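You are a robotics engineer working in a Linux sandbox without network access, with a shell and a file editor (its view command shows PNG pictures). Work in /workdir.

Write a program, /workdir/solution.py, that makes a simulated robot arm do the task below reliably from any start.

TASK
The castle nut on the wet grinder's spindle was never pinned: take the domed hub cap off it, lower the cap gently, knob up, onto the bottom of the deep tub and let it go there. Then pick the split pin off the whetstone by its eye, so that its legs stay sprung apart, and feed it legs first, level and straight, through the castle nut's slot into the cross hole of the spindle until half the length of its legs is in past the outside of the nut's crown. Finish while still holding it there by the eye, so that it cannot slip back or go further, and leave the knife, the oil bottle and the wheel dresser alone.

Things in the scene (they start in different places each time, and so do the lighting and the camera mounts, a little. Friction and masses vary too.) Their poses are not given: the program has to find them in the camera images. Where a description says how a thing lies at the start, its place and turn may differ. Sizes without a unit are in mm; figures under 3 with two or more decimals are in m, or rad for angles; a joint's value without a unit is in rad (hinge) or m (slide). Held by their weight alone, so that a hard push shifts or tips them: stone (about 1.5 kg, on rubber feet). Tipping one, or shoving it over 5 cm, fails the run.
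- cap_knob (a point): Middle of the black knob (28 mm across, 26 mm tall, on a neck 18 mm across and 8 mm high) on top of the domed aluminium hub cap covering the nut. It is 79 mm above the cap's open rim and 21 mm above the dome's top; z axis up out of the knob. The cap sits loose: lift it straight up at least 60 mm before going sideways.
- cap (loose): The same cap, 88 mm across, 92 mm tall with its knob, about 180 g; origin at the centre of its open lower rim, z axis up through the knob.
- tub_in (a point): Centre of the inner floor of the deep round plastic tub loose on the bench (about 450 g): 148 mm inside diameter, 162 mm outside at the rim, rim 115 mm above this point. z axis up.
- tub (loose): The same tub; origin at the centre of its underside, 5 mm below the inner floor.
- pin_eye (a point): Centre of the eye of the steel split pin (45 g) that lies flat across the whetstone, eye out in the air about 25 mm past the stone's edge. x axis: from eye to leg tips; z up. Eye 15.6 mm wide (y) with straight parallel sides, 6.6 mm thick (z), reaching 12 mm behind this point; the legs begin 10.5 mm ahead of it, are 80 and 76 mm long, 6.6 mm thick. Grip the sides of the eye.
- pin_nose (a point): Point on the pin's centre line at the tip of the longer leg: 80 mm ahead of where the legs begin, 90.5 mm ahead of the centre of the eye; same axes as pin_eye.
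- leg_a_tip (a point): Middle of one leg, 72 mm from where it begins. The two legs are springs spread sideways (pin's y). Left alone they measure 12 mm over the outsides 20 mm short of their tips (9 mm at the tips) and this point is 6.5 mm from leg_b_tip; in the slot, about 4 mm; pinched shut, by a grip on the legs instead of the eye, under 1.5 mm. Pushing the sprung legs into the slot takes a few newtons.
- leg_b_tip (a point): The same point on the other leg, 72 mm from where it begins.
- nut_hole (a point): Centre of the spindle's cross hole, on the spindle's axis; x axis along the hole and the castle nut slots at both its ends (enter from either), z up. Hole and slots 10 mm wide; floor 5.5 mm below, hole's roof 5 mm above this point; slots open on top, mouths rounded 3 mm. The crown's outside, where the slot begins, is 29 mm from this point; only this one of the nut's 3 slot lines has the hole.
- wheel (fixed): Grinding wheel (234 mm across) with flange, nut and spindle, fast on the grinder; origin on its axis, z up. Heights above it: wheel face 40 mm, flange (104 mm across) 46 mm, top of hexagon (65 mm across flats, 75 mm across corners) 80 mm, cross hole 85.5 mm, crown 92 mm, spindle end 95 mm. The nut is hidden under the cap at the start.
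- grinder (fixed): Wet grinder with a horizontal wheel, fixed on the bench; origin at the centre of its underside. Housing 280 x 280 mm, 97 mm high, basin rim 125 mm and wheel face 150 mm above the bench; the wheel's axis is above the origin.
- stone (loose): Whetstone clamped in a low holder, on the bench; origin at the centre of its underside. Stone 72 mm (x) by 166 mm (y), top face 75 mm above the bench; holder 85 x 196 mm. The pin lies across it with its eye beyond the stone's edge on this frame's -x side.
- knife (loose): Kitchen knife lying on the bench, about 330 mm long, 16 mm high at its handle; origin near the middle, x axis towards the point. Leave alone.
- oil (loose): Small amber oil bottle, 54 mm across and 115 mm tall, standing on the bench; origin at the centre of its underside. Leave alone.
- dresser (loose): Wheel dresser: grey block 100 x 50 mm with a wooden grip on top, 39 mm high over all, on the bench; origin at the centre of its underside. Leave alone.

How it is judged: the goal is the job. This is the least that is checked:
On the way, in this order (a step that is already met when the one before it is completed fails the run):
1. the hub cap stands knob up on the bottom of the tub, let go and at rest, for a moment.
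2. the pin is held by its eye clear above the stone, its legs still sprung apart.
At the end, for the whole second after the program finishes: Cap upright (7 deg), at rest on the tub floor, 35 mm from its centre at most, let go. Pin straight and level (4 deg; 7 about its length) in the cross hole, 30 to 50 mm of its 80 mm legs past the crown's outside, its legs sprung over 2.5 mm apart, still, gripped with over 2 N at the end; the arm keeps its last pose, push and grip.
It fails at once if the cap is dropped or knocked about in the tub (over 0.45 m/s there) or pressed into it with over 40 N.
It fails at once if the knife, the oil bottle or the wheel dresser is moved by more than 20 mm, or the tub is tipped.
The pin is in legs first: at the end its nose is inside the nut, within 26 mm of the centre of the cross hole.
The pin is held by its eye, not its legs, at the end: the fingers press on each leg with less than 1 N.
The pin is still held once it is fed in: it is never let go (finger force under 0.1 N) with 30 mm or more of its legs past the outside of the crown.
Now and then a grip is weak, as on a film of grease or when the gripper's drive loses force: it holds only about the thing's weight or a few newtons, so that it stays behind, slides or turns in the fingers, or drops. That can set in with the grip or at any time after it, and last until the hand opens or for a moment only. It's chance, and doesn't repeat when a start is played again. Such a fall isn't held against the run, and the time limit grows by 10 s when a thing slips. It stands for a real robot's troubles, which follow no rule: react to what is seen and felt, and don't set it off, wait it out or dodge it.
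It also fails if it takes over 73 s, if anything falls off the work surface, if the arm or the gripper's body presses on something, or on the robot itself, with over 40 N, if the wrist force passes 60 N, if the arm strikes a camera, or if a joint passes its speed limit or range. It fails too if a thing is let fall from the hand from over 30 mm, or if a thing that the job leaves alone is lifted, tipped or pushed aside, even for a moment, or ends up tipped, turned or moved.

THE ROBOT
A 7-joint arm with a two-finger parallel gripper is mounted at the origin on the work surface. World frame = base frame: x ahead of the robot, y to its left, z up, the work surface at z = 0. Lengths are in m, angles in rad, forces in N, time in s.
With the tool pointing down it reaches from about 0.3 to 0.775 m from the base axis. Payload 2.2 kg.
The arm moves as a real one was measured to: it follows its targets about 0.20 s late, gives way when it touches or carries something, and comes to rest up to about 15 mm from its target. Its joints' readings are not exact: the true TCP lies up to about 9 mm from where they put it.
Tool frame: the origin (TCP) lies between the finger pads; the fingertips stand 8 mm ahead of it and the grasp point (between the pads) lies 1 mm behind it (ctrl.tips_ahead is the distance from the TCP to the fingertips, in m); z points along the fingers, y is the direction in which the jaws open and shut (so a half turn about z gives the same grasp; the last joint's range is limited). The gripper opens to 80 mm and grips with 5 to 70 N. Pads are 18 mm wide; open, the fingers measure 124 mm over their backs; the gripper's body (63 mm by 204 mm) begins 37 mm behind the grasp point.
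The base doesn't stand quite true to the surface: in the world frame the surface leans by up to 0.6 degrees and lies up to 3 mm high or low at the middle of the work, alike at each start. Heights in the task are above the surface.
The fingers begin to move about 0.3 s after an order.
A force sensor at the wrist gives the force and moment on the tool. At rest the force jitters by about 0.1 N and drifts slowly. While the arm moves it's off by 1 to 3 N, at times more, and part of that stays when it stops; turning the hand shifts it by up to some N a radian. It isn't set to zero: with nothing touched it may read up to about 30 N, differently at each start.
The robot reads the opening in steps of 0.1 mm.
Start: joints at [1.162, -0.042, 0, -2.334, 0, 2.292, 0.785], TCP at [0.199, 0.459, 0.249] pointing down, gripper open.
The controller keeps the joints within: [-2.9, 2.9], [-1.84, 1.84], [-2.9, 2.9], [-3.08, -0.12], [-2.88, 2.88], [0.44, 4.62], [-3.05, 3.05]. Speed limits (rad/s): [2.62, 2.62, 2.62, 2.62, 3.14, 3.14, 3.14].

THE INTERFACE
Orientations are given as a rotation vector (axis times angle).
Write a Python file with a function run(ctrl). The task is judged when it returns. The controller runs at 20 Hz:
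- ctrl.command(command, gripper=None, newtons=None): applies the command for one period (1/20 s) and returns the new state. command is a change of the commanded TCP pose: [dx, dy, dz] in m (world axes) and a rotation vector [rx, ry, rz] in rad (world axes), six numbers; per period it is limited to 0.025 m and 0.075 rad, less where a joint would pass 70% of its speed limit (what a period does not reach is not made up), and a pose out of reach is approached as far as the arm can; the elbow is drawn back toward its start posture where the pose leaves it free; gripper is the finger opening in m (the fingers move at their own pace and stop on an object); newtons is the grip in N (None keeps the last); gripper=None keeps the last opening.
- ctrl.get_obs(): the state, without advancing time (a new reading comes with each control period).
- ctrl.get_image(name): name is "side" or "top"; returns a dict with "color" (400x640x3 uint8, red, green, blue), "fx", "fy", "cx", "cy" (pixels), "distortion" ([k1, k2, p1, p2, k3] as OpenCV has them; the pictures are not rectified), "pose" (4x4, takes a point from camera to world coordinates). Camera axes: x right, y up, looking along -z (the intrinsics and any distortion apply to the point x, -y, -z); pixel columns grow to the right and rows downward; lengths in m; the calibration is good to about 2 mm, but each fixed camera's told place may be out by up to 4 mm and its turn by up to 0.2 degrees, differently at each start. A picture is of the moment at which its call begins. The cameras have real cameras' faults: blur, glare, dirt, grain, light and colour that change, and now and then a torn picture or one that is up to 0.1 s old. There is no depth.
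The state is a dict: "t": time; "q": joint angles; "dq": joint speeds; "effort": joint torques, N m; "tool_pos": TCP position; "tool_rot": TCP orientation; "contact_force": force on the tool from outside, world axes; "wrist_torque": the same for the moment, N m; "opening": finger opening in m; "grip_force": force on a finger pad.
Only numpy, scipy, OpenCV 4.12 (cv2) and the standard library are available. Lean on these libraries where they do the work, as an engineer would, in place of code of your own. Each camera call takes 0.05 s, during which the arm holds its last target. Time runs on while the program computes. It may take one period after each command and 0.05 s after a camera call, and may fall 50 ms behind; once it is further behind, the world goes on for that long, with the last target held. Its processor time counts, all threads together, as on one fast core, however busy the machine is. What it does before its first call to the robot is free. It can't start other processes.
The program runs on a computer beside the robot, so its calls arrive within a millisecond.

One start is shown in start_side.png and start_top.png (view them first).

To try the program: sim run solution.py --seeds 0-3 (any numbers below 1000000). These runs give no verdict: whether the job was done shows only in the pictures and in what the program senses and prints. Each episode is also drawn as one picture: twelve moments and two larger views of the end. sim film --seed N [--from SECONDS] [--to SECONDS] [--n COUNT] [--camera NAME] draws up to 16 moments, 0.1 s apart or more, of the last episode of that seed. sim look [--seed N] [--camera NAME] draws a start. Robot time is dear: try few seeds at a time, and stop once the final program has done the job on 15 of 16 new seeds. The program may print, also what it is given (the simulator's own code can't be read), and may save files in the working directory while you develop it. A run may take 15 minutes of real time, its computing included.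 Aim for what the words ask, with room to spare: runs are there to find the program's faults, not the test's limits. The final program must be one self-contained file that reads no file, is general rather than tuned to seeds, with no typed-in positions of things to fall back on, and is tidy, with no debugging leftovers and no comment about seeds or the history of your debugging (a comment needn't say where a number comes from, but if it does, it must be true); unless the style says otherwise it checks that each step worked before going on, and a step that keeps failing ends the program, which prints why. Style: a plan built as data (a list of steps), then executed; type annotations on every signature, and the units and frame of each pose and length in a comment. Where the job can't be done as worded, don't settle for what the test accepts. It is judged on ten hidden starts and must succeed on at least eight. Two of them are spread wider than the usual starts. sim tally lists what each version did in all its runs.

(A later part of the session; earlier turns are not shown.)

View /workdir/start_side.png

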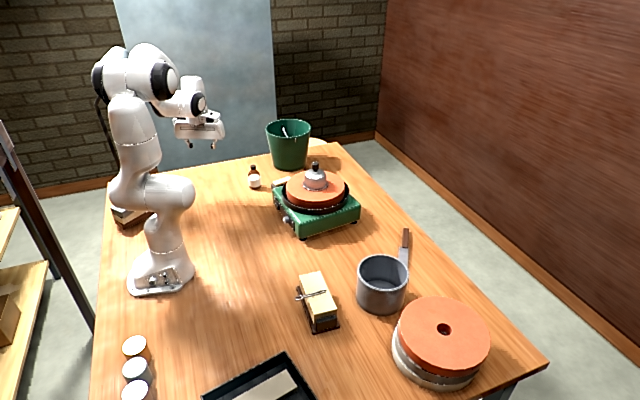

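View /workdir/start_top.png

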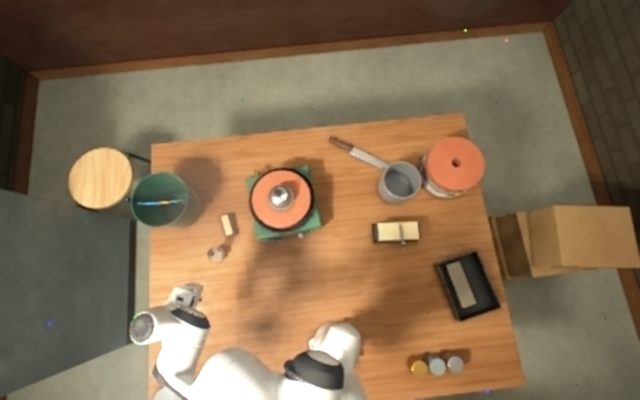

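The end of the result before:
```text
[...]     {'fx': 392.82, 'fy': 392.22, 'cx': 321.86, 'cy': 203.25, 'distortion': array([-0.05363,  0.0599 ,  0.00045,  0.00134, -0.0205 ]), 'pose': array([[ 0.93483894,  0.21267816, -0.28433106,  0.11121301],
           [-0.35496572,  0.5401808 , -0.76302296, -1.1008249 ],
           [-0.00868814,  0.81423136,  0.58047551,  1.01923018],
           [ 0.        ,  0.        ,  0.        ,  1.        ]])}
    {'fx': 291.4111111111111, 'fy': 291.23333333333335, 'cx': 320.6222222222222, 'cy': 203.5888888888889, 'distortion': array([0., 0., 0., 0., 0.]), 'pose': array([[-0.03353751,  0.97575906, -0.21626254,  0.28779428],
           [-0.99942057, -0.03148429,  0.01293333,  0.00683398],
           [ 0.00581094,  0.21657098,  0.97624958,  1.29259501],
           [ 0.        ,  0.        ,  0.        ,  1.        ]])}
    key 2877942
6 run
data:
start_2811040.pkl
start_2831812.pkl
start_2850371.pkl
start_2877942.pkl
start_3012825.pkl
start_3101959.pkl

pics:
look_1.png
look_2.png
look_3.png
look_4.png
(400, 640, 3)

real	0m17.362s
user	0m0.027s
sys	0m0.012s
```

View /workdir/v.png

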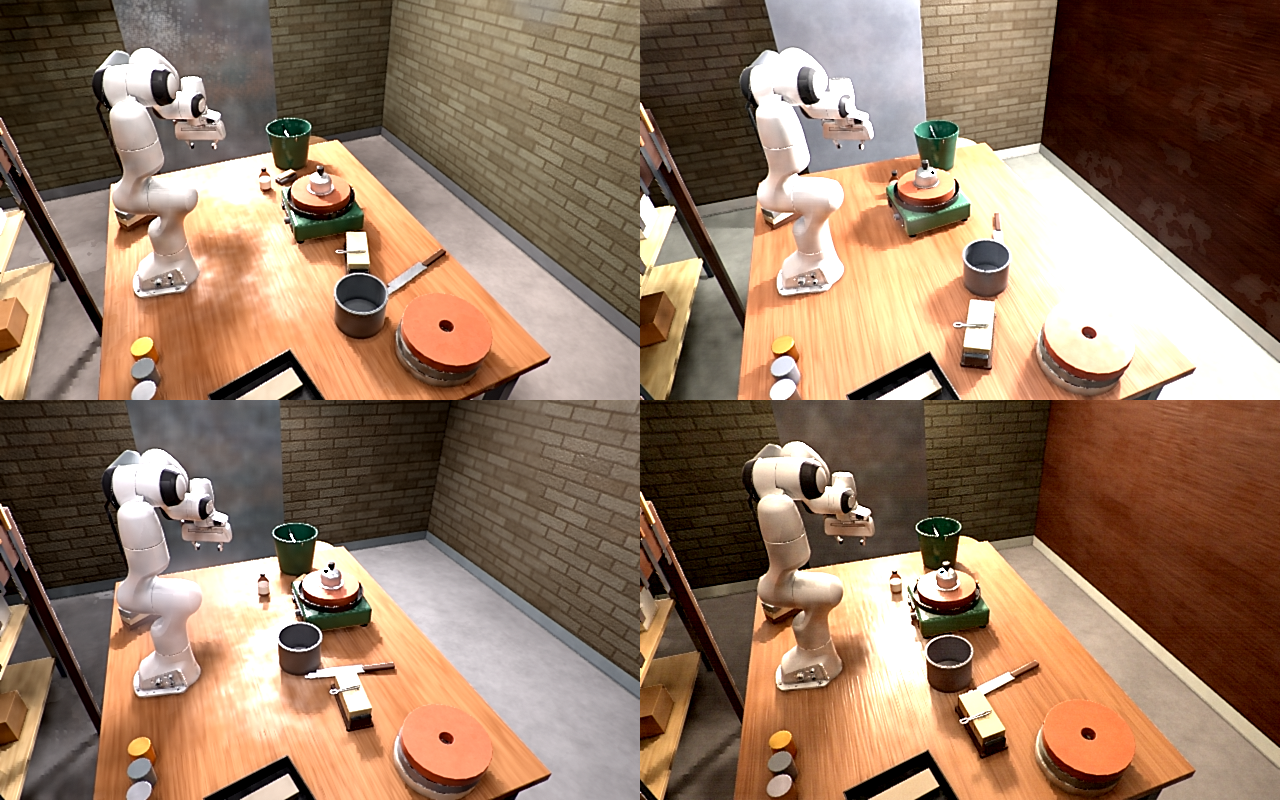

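```bash
cd /workdir; i=0; for k in 2831812 2850371 2811040 3101959 3012825 2877942; do mv data/start_$k.pkl data/s$i.pkl; i=$((i+1)); done
cat > u.py <<'E'
import numpy as np, cv2, pickle
def proj(im,P):
    P=np.asarray(P,float);T=im['pose'];c=(P-T[:3,3])@T[:3,:3]
    x=c[...,0]/-c[...,2];y=c[...,1]/c[...,2]
    k1,k2,p1,p2,k3=im['distortion'];r=x*x+y*y;g=1+r*(k1+r*(k2+r*k3))
    return np.stack([im['fx']*(x*g+2*p1*x*y+p2*(r+2*x*x))+im['cx'],im['fy']*(y*g+p1*(r+2*y*y)+2*p2*x*y)+im['cy']],-1)
def ortho(im,img,c,half,res,z):
    a=np.arange(-half,half,res);b=np.arange(-half,half,res)
    X,Y=np.meshgrid(c[0]+a,c[1]-b);uv=proj(im,np.stack([X,Y,X*0+z],-1)).astype('f4')
    return cv2.remap(img,uv[...,0],uv[...,1],cv2.INTER_CUBIC)
def avg(l): return np.mean([i['color'] for i in l],0).astype('f4')
def save(n,a): cv2.imwrite(n,np.clip(a,0,255).astype('u1')[...,::-1] if a.ndim==3 else np.clip(a,0,255).astype('u1'))
def grid(l,n):
    l=list(l)
    while len(l)%n: l.append(l[0]*0)
    return np.vstack([np.hstack(l[i:i+n]) for i in range(0,len(l),n)])
E
python3 -c "
from u import *
D=[pickle.load(open(f'data/s{i}.pkl','rb')) for i in range(6)]
save('v.png',grid([cv2.resize(avg(d['top'])[90:310,180:500],None,fx=2,fy=2,interpolation=cv2.INTER_CUBIC) for d in D],3))
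save('w.png',grid([cv2.resize(avg(d['side'])[140:380,220:480],None,fx=2.4,fy=2.4,interpolation=cv2.INTER_CUBIC) for d in D],3))
for d in D:
  for n in d:
    a=np.array([i['color'] for i in d[n]]).astype(float);print(n,a.std(0).mean().round(2),a.mean((1,2,3)).round(1),[np.round(cv2.phaseCorrelate(a[0,...,1],x[...,1])[0],2).tolist() for x in a[1:4]])
"
```

View /workdir/v.png

View /workdir/w.png

```text
side 4.94 [127.5 140.8 127.5 127.5 132.6 131.8 126.9 124. ] [[0.01, 0.02], [0.0, -0.0], [0.0, -0.0]]
top 0.42 [113. 113. 113. 113. 113. 113. 113. 113.] [[0.0, -0.0], [-0.01, 0.0], [-0.0, -0.0]]
side 3.51 [136.3 137.4 143.7 139.3 137.7 136.2 138.  140.7] [[-0.0, 0.0], [-0.01, 0.0], [-0.01, 0.0]]
top 0.53 [100.3 100.3 100.3 100.3 100.3 100.3 100.3 100.3] [[-0.01, -0.0], [-0.01, -0.01], [-0.0, -0.01]]
side 3.37 [121.5 124.3 121.5 121.6 121.6 131.6 121.7 121.6] [[-0.0, 0.0], [0.01, -0.0], [-0.0, -0.0]]
top 4.47 [83.9 84.  84.1 84.1 84.2 84.  84.  84.2] [[-0.01, 0.0], [0.01, 0.02], [-0.03, 0.0]]
side 4.17 [100.9  98.5 100.9 110.8 101.  102.1 100.9 100.8] [[0.0, -0.01], [0.01, 0.0], [-0.0, 0.0]]
top 1.43 [106.4 106.5 106.4 106.3 106.5 106.4 106.4 106.4] [[-0.0, 0.0], [-0.0, 0.02], [-0.0, -0.0]]
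side 7.07 [76.8 81.5 75.9 78.3 79.3 77.8 79.8 78.6] [[-0.0, 0.0], [0.02, -0.0], [0.01, -0.01]]
top 3.5 [90.3 90.  90.4 90.2 90.2 90.3 90.1 90.3] [[0.01, -0.01], [0.0, 0.0], [0.0, -0.0]]
side 4.61 [179.2 175.6 175.3 182.7 175.6 175.7 183.6 175.6] [[0.0, 0.0], [0.0, 0.0], [-0.02, -0.0]]
top 0.39 [131. 131. 131. 131. 131. 131. 131. 131.] [[-0.0, 0.01], [0.0, 0.0], [0.0, 0.0]]
```

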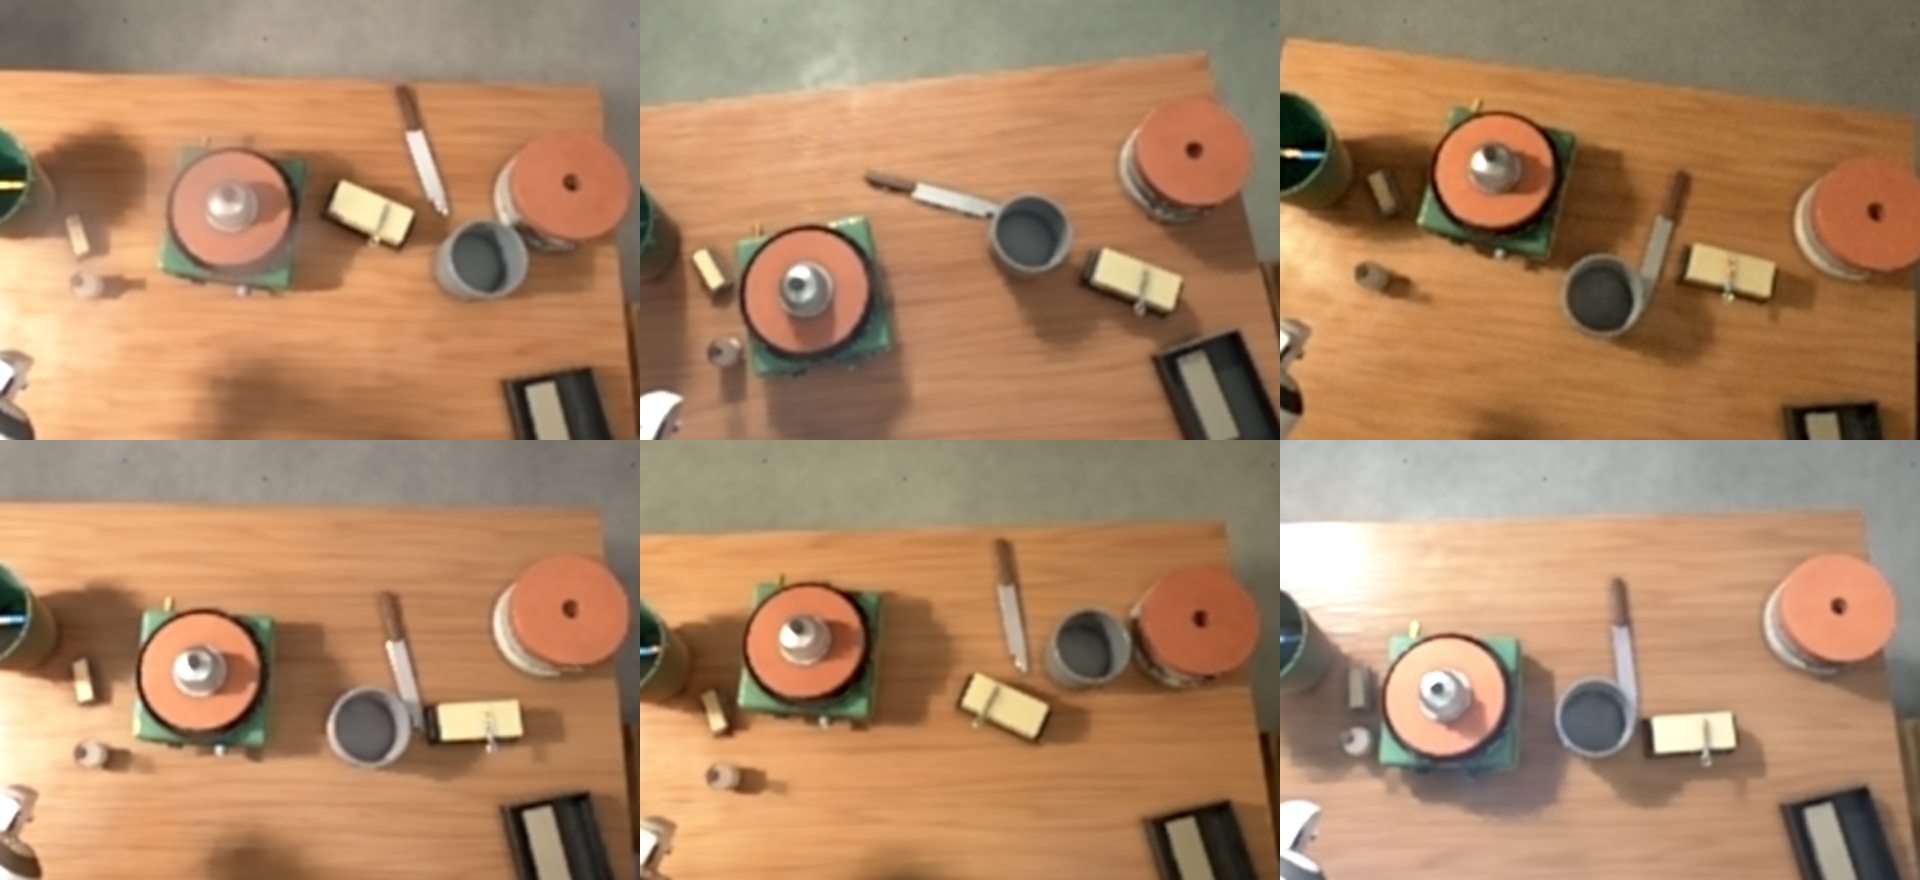

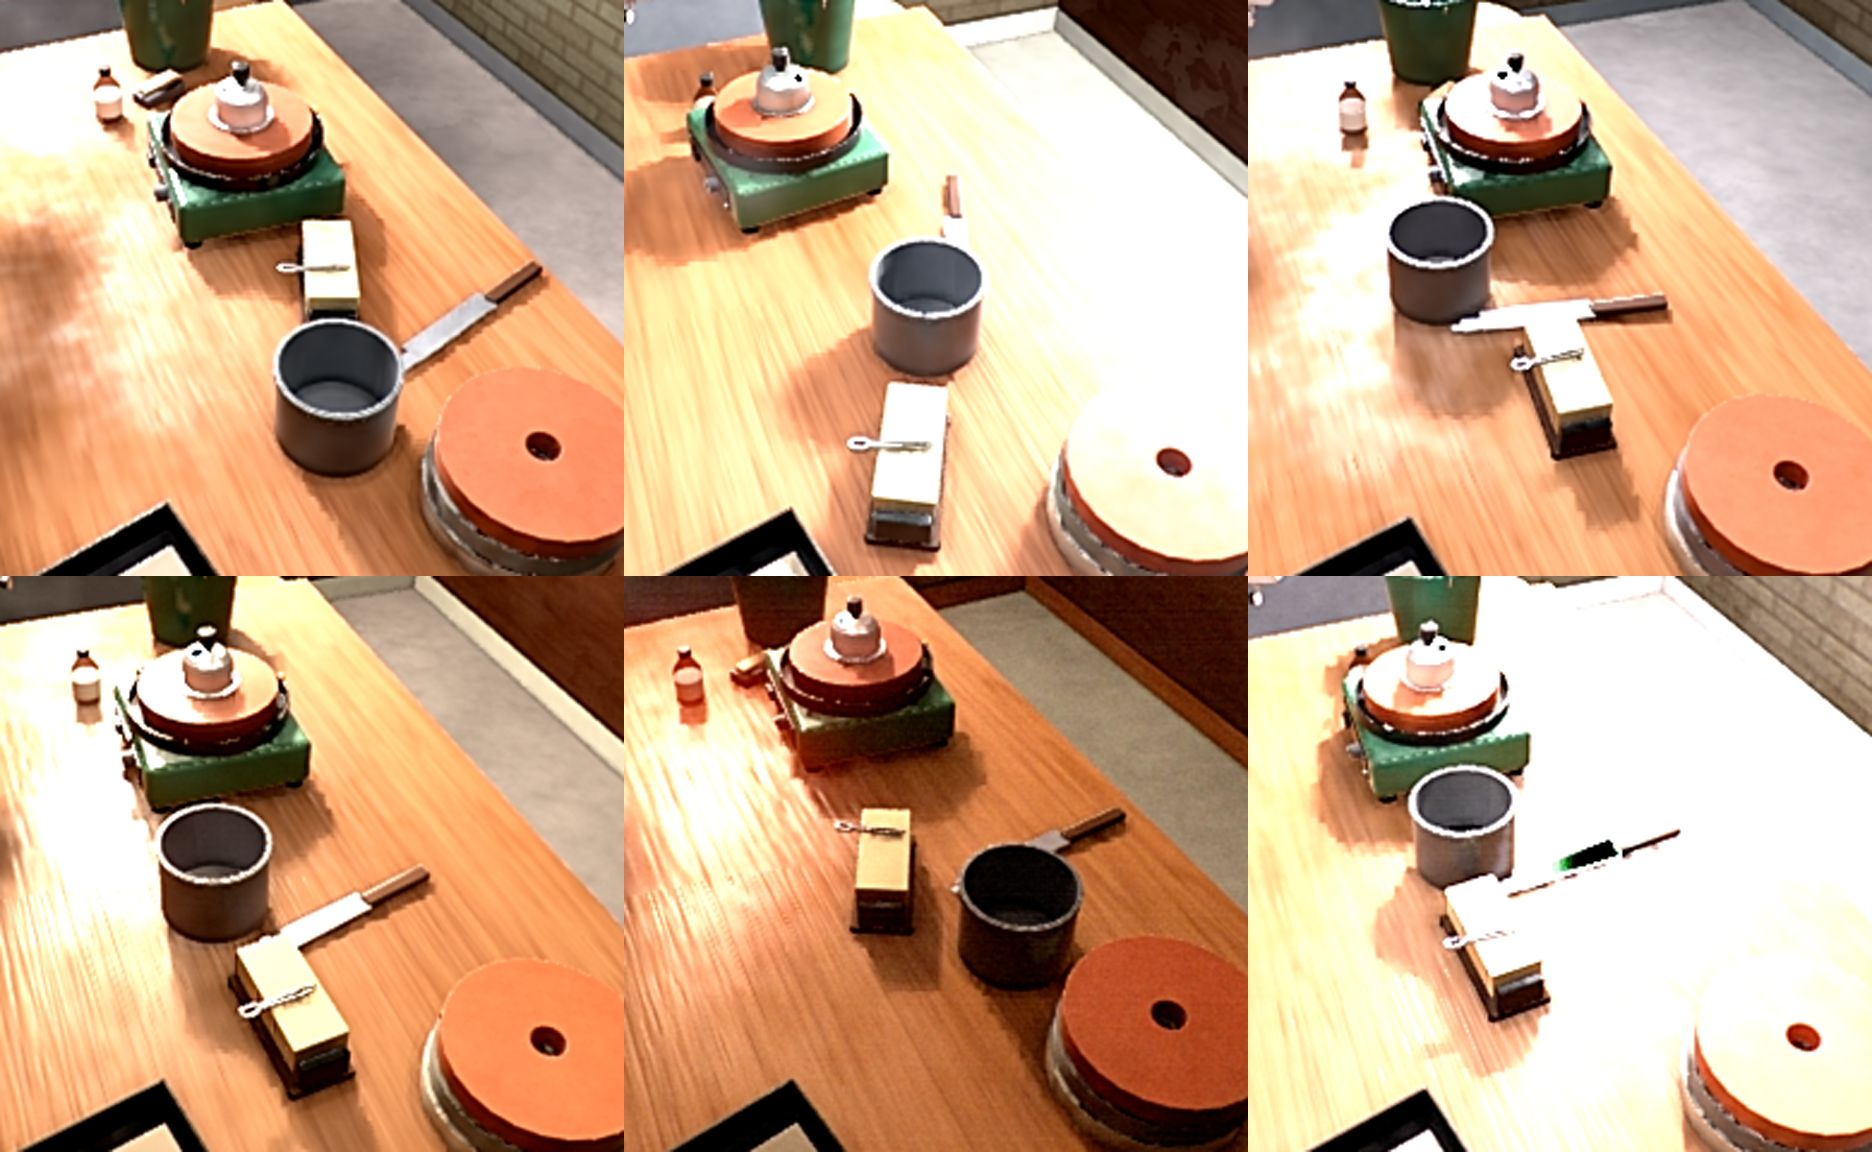

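```bash
cd /workdir; python3 -c "
from u import *
D=[pickle.load(open(f'data/s{i}.pkl','rb')) for i in range(6)]
L=[]
for d in D:
  o=ortho(d['top'][0],avg(d['top']),(0.5,-0.05),0.6,0.003,0.1)[:,80:330]
  l=np.log(np.maximum(o,4)); l-=np.median(l[:,:170].reshape(-1,3),0)
  L.append([o]+[np.dstack([128+200*f]*3) for f in (l[...,0]-l[...,1],l[...,1]-l[...,2])])
save('v.png',grid([L[i][j] for j in range(3) for i in range(6)],6))
"
```

View /workdir/v.png

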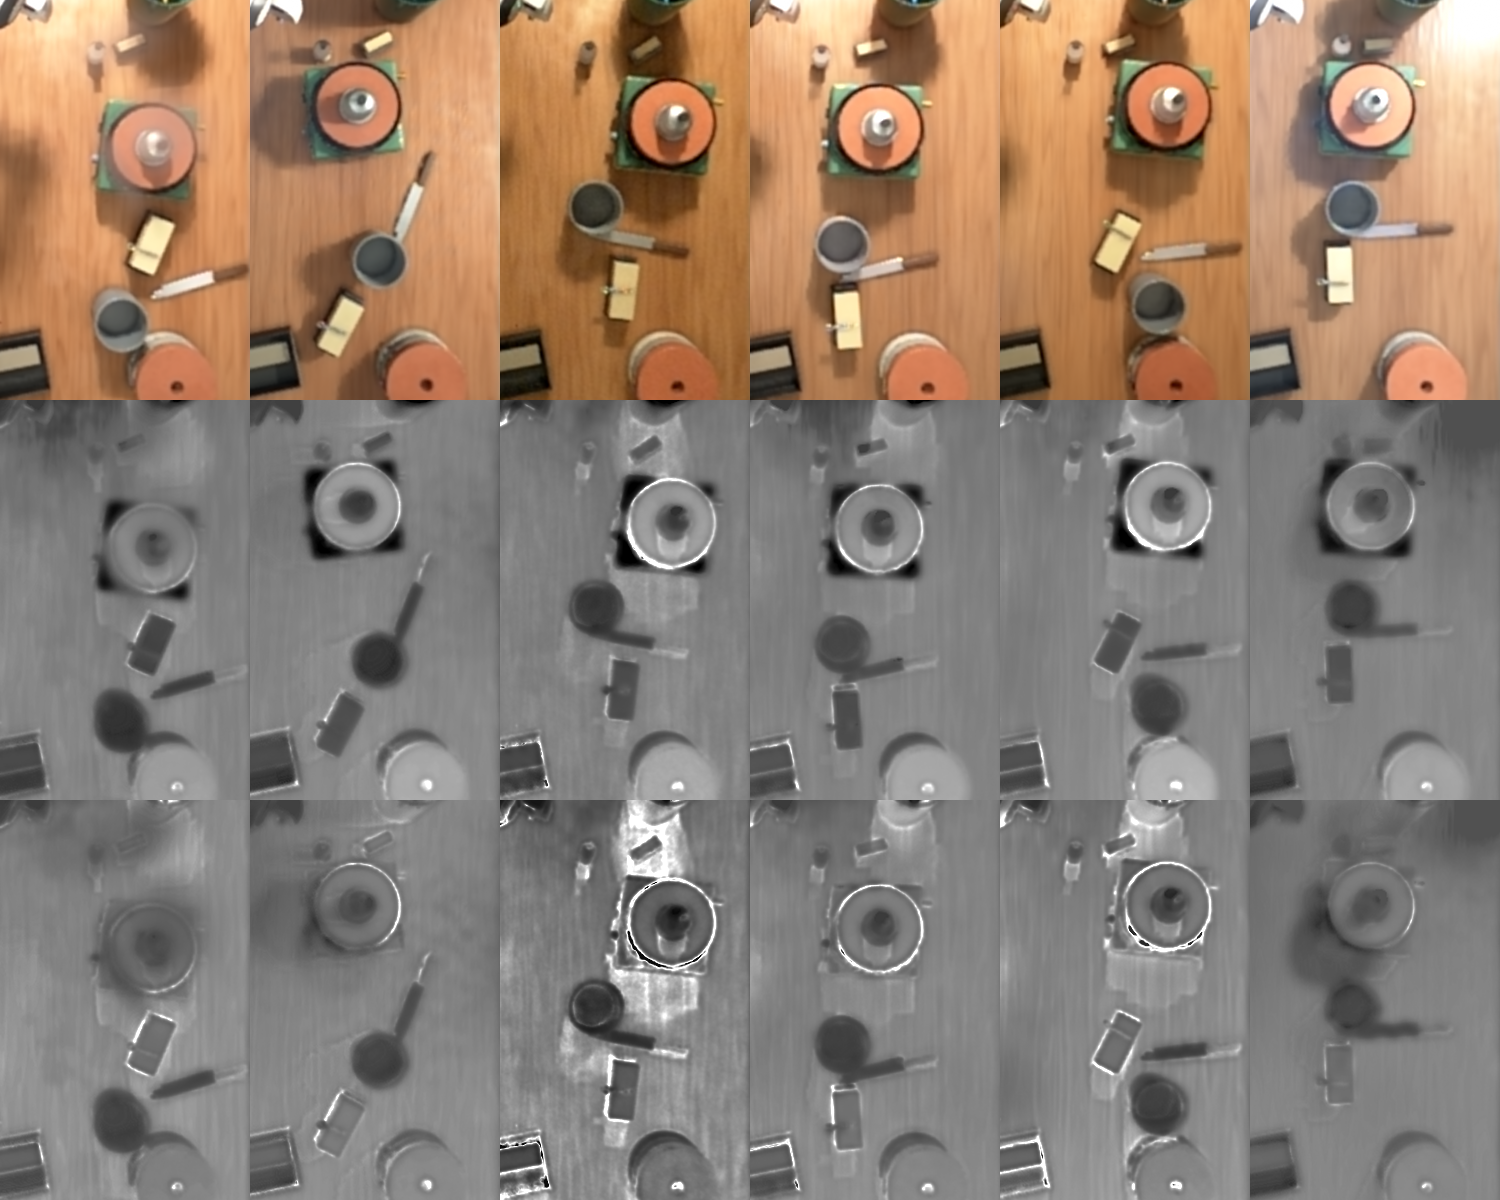

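```bash
cd /workdir; cat > p0_head.py <<'E'
from __future__ import annotations

from dataclasses import dataclass, field
from typing import Any, Callable

import cv2
import numpy as np
from scipy import ndimage, optimize
from scipy.spatial.transform import Rotation

Array = np.ndarray
cv2.setNumThreads(1)

WHEEL_R, WHEEL_Z = 0.117, 0.150
TUB_RIM_R, TUB_RIM_Z, TUB_FLOOR_Z = 0.0775, 0.120, 0.005
STONE_HALF, STONE_Z = np.array([0.036, 0.083]), 0.075
PIN_HALF_THICK, PIN_NOSE = 0.0033, 0.0905
EYE_OVERHANG = 0.025
UP = np.array([0.0, 0.0, 1.0])

def heading(yaw):
    return np.stack([np.cos(yaw), np.sin(yaw), np.zeros_like(yaw)], -1)

def turn(yaw):
    return Rotation.from_rotvec(UP * yaw).as_matrix()
E
cat > p1_vis.py <<'E'

class View:
    def __init__(self, shots):
        self.cal = shots[0]
        self.rgb = np.median([s["color"] for s in shots], axis=0).astype(np.float32)
        self.origin = self.cal["pose"][:3, 3]

    def pixels(self, points):
        cal = self.cal
        cam = (points - self.origin) @ cal["pose"][:3, :3]
        x, y = -cam[..., 0] / cam[..., 2], cam[..., 1] / cam[..., 2]
        k1, k2, p1, p2, k3 = cal["distortion"]
        r2 = x * x + y * y
        gain = 1 + r2 * (k1 + r2 * (k2 + r2 * k3))
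        u = x * gain + 2 * p1 * x * y + p2 * (r2 + 2 * x * x)
        v = y * gain + 2 * p2 * x * y + p1 * (r2 + 2 * y * y)
        return np.stack([cal["fx"] * u + cal["cx"], cal["fy"] * v + cal["cy"]], -1)

    def colours(self, points):
        uv = self.pixels(points).astype(np.float32).reshape(-1, points.shape[-2], 2)
        rgb = cv2.remap(self.rgb, uv, None, cv2.INTER_CUBIC, borderMode=cv2.BORDER_REPLICATE)
        return np.maximum(rgb, 0).reshape(points.shape)


def plane(origin, yaw, xs, ys):
    return origin + xs[:, None, None] * heading(yaw) + ys[None, :, None] * heading(yaw + np.pi / 2)


def span(half, step):
    n = round(half / step)
    return np.arange(-n, n + 1) * step


def redness(rgb):
    return (rgb[..., 0] - rgb[..., 1]) / (rgb[..., 0] + rgb[..., 1] + 30)

MAP_STEP = 0.004

def bench_map(top, z):
    points = plane(UP * z, 0.0, np.arange(0.1, 0.95, MAP_STEP), span(0.75, MAP_STEP))
    reach = np.hypot(points[..., 0], points[..., 1])
    return points, top.colours(points), (reach > 0.27) & (reach < 0.82) & (points[..., 0] > 0.2)


def ring_mean(image, inner, outer):
    a = span(outer, MAP_STEP)
    r = np.hypot(*np.meshgrid(a, a))
    kernel = ((r >= inner) & (r <= outer)).astype(np.float32)
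    return cv2.filter2D(image, -1, kernel / kernel.sum())


def peak(score):
    return np.unravel_index(np.argmax(score), score.shape)


def climb(score, steps):
    simplex = np.vstack([np.zeros(len(steps)), np.eye(len(steps))])
    fit = optimize.minimize(lambda p: -score(p * steps), simplex[0], method="Nelder-Mead",
                            options={"initial_simplex": simplex, "xatol": 0.05, "fatol": np.inf, "maxfev": 150})
    return fit.x * steps, -fit.fun


def contrast(view, bright, dark):
    a, b = view.colours(np.stack([bright, dark])).mean(-1)
    return (a - b) / (a + b + 20)

CIRCLE = heading(np.linspace(0, 2 * np.pi, 90, endpoint=False))

def find_wheel(top):
    points, rgb, reachable = bench_map(top, WHEEL_Z)
    red = redness(rgb)
    face = ring_mean(red, 0.06, 0.11)
    score = np.minimum(face - ring_mean(red, 0, 0.04), face - ring_mean(red, 0.135, 0.16))
    score += 0.5 * (face - ring_mean(red, 0.125, 0.16))
    guess = points[peak(np.where(reachable, score, -1))]
    for gap in (0.008, 0.004):
        shift, quality = climb(lambda p: np.tanh(4 * contrast(top, guess + [*p, 0] + (WHEEL_R - gap) * CIRCLE,
                                                  guess + [*p, 0] + (WHEEL_R + gap) * CIRCLE)).mean(), np.full(2, gap))
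        guess = guess + [*shift, 0]
    return guess, quality


def fit_rim(view, guess, search):
    def ridge(centre):
        rim = centre[..., None, :] + TUB_RIM_R * CIRCLE
        return (np.tanh(4 * contrast(view, rim, rim - 0.008 * CIRCLE))
                + 0.5 * np.tanh(4 * contrast(view, rim, rim + 0.008 * CIRCLE))).mean(-1)
    centres = plane(guess, 0.0, span(search, 0.003), span(search, 0.003))
    best = centres[peak(ridge(centres))]
    shift, quality = climb(lambda p: ridge(best + [*p, 0]), np.full(2, 0.002))
    return best + [*shift, 0], quality


def find_tub(top, side, wheel):
    points, rgb, reachable = bench_map(top, TUB_RIM_Z)
    red = redness(rgb)
    score = ring_mean(red, 0.095, 0.115) - ring_mean(red, 0, 0.075)
    score[~reachable | (np.linalg.norm(points - wheel, axis=-1) < 0.2)] = -1
    found = []
    for _ in range(3):
        guess = points[peak(score)]
        score[np.linalg.norm(points - guess, axis=-1) < 0.1] = -1
        above, q_top = fit_rim(top, guess, 0.027)
        aslant, q_side = fit_rim(side, above, 0.015)
        found.append((q_top + q_side, above, aslant, q_top, q_side))
    return sorted(found, key=lambda f: -f[0])


def find_stone(top, others):
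    points, rgb, reachable = bench_map(top, STONE_Z)
    red = redness(rgb)
    light = np.log(rgb[..., 1] + 20)
    pale = np.clip(np.minimum(light - np.median(light[reachable]), 4 * (np.median(red[reachable]) - red)), -0.1, 0.3)
    for centre in others:
        reachable &= np.linalg.norm((points - centre)[..., :2], axis=-1) > 0.11
    offsets = plane(np.zeros(3), 0.0, span(0.112, MAP_STEP), span(0.112, MAP_STEP))
    yaws, scores = np.radians(np.arange(-90, 90, 10)), []
    for yaw in yaws:
        outside = (np.abs(offsets @ turn(yaw))[..., :2] - STONE_HALF).max(-1)
        face, border = outside < 0, (outside >= 0) & (outside < 0.014)
        scores.append(cv2.filter2D(pale, -1, face / face.sum() - 0.7 * border / border.sum()) * reachable)
    k, i, j = peak(np.array(scores))
    centre, yaw = points[i, j], yaws[k]
    edge = np.array([(s * STONE_HALF[0], y, 0) for s in (-1, 1) for y in span(0.075, 0.005)]
                    + [(x, s * STONE_HALF[1], 0) for s in (-1, 1) for x in span(0.03, 0.003)])
    normal = np.trunc(edge / [*STONE_HALF, 1])
    for gap in (0.007, 0.0035):
        def sharpness(p):
            at, axes = centre + [p[0], p[1], 0], turn(yaw + p[2]).T
            a, b = top.colours(at + np.stack([edge - gap * normal, edge + gap * normal]) @ axes)[..., 1]
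            return (a - b).mean()
        shift, quality = climb(sharpness, np.array([gap, gap, 10 * gap]))
        centre, yaw = centre + [shift[0], shift[1], 0], yaw + shift[2]
    return centre, yaw, np.max(scores)
E
cat > t1.py <<'E'
from u import *
import time
exec(open('p0_head.py').read()+open('p1_vis.py').read())
np.set_printoptions(precision=4,suppress=True)
L=[]
for i in range(6):
    d=pickle.load(open(f'data/s{i}.pkl','rb'));t=time.process_time()
    top,side=View(d['top'][:3]),View(d['side'][:3])
    w,q=find_wheel(top);f=find_tub(top,side,w);s=find_stone(top,[w,f[0][1]])
    print(i,w,q,f[0][1],f[0][2]-f[0][1],np.array([x[3:] for x in f]).ravel(),s,time.process_time()-t)
    for v in top,side:
        a=span(.15,.001)
        for c,y,r in((w,0,117),(f[0][1],0,77),(s[0],s[1],0)):
            o=v.colours(plane(c,y,a*(1 if r else 2/3),a*(1 if r else 2/3))).copy()
            if r: cv2.circle(o,(150,150),r,(0,0,255))
            else: cv2.rectangle(o,(150-124,150-54),(150+124,150+54),(0,0,255))
            L.append(o)
save('v.png',grid(L,6))
E
python3 t1.py
```

View /workdir/v.png

```text
0 [0.5836 0.1039 0.15  ] 0.5849853754043579 [ 0.5019 -0.414   0.12  ] [-0.0032 -0.0025  0.    ] [0.5696 1.3146 0.1708 0.1875 0.1753 0.1188] (array([ 0.6051, -0.1886,  0.075 ]), np.float64(-0.3970294410415842), np.float32(0.2932896)) 0.266507268
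1 [0.4526 0.224  0.15  ] 0.9078519344329834 [ 0.5275 -0.2281  0.12  ] [-0.0003 -0.0092  0.    ] [0.7075 1.1196 0.1449 0.2912 0.2148 0.1227] (array([ 0.4146, -0.4395,  0.075 ]), np.float64(-0.4885514281151373), np.float32(0.31026858)) 0.2526916830000001
2 [0.639  0.1757 0.15  ] 0.9225478172302246 [ 0.4237 -0.068   0.12  ] [ 0.0052 -0.0014  0.    ] [0.6481 1.2701 0.212  0.1946 0.0915 0.0594] (array([ 0.5155, -0.3275,  0.075 ]), np.float64(-0.11702246634206549), np.float32(0.28399357)) 0.2430301989999999
3 [0.5172 0.1601 0.15  ] 0.9251426458358765 [ 0.4148 -0.1803  0.12  ] [ 0.0021 -0.0017  0.    ] [0.5908 1.3823 0.0798 0.1347 0.048  0.1158] (array([ 0.4346, -0.4185,  0.075 ]), np.float64(0.07466648546473387), np.float32(0.3039807)) 0.27543594799999993
4 [0.6276 0.2245 0.15  ] 0.9193904399871826 [ 0.6131 -0.3613  0.12  ] [-0.0007 -0.0033  0.    ] [0.5844 1.1895 0.2098 0.1219 0.1556 0.1514] (array([ 0.4984, -0.182 ,  0.075 ]), np.float64(-0.46847002210725613), np.float32(0.29555523)) 0.2597042000000003
5 [0.4931 0.2249 0.15  ] 0.8850941061973572 [ 0.4466 -0.0724  0.12  ] [-0.001   0.0005  0.    ] [0.6595 1.3234 0.163  0.1069 0.148  0.0534] (array([ 0.4107, -0.2792,  0.075 ]), np.float64(0.03298487174397027), np.float32(0.2957029)) 0.27256317500000016
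```

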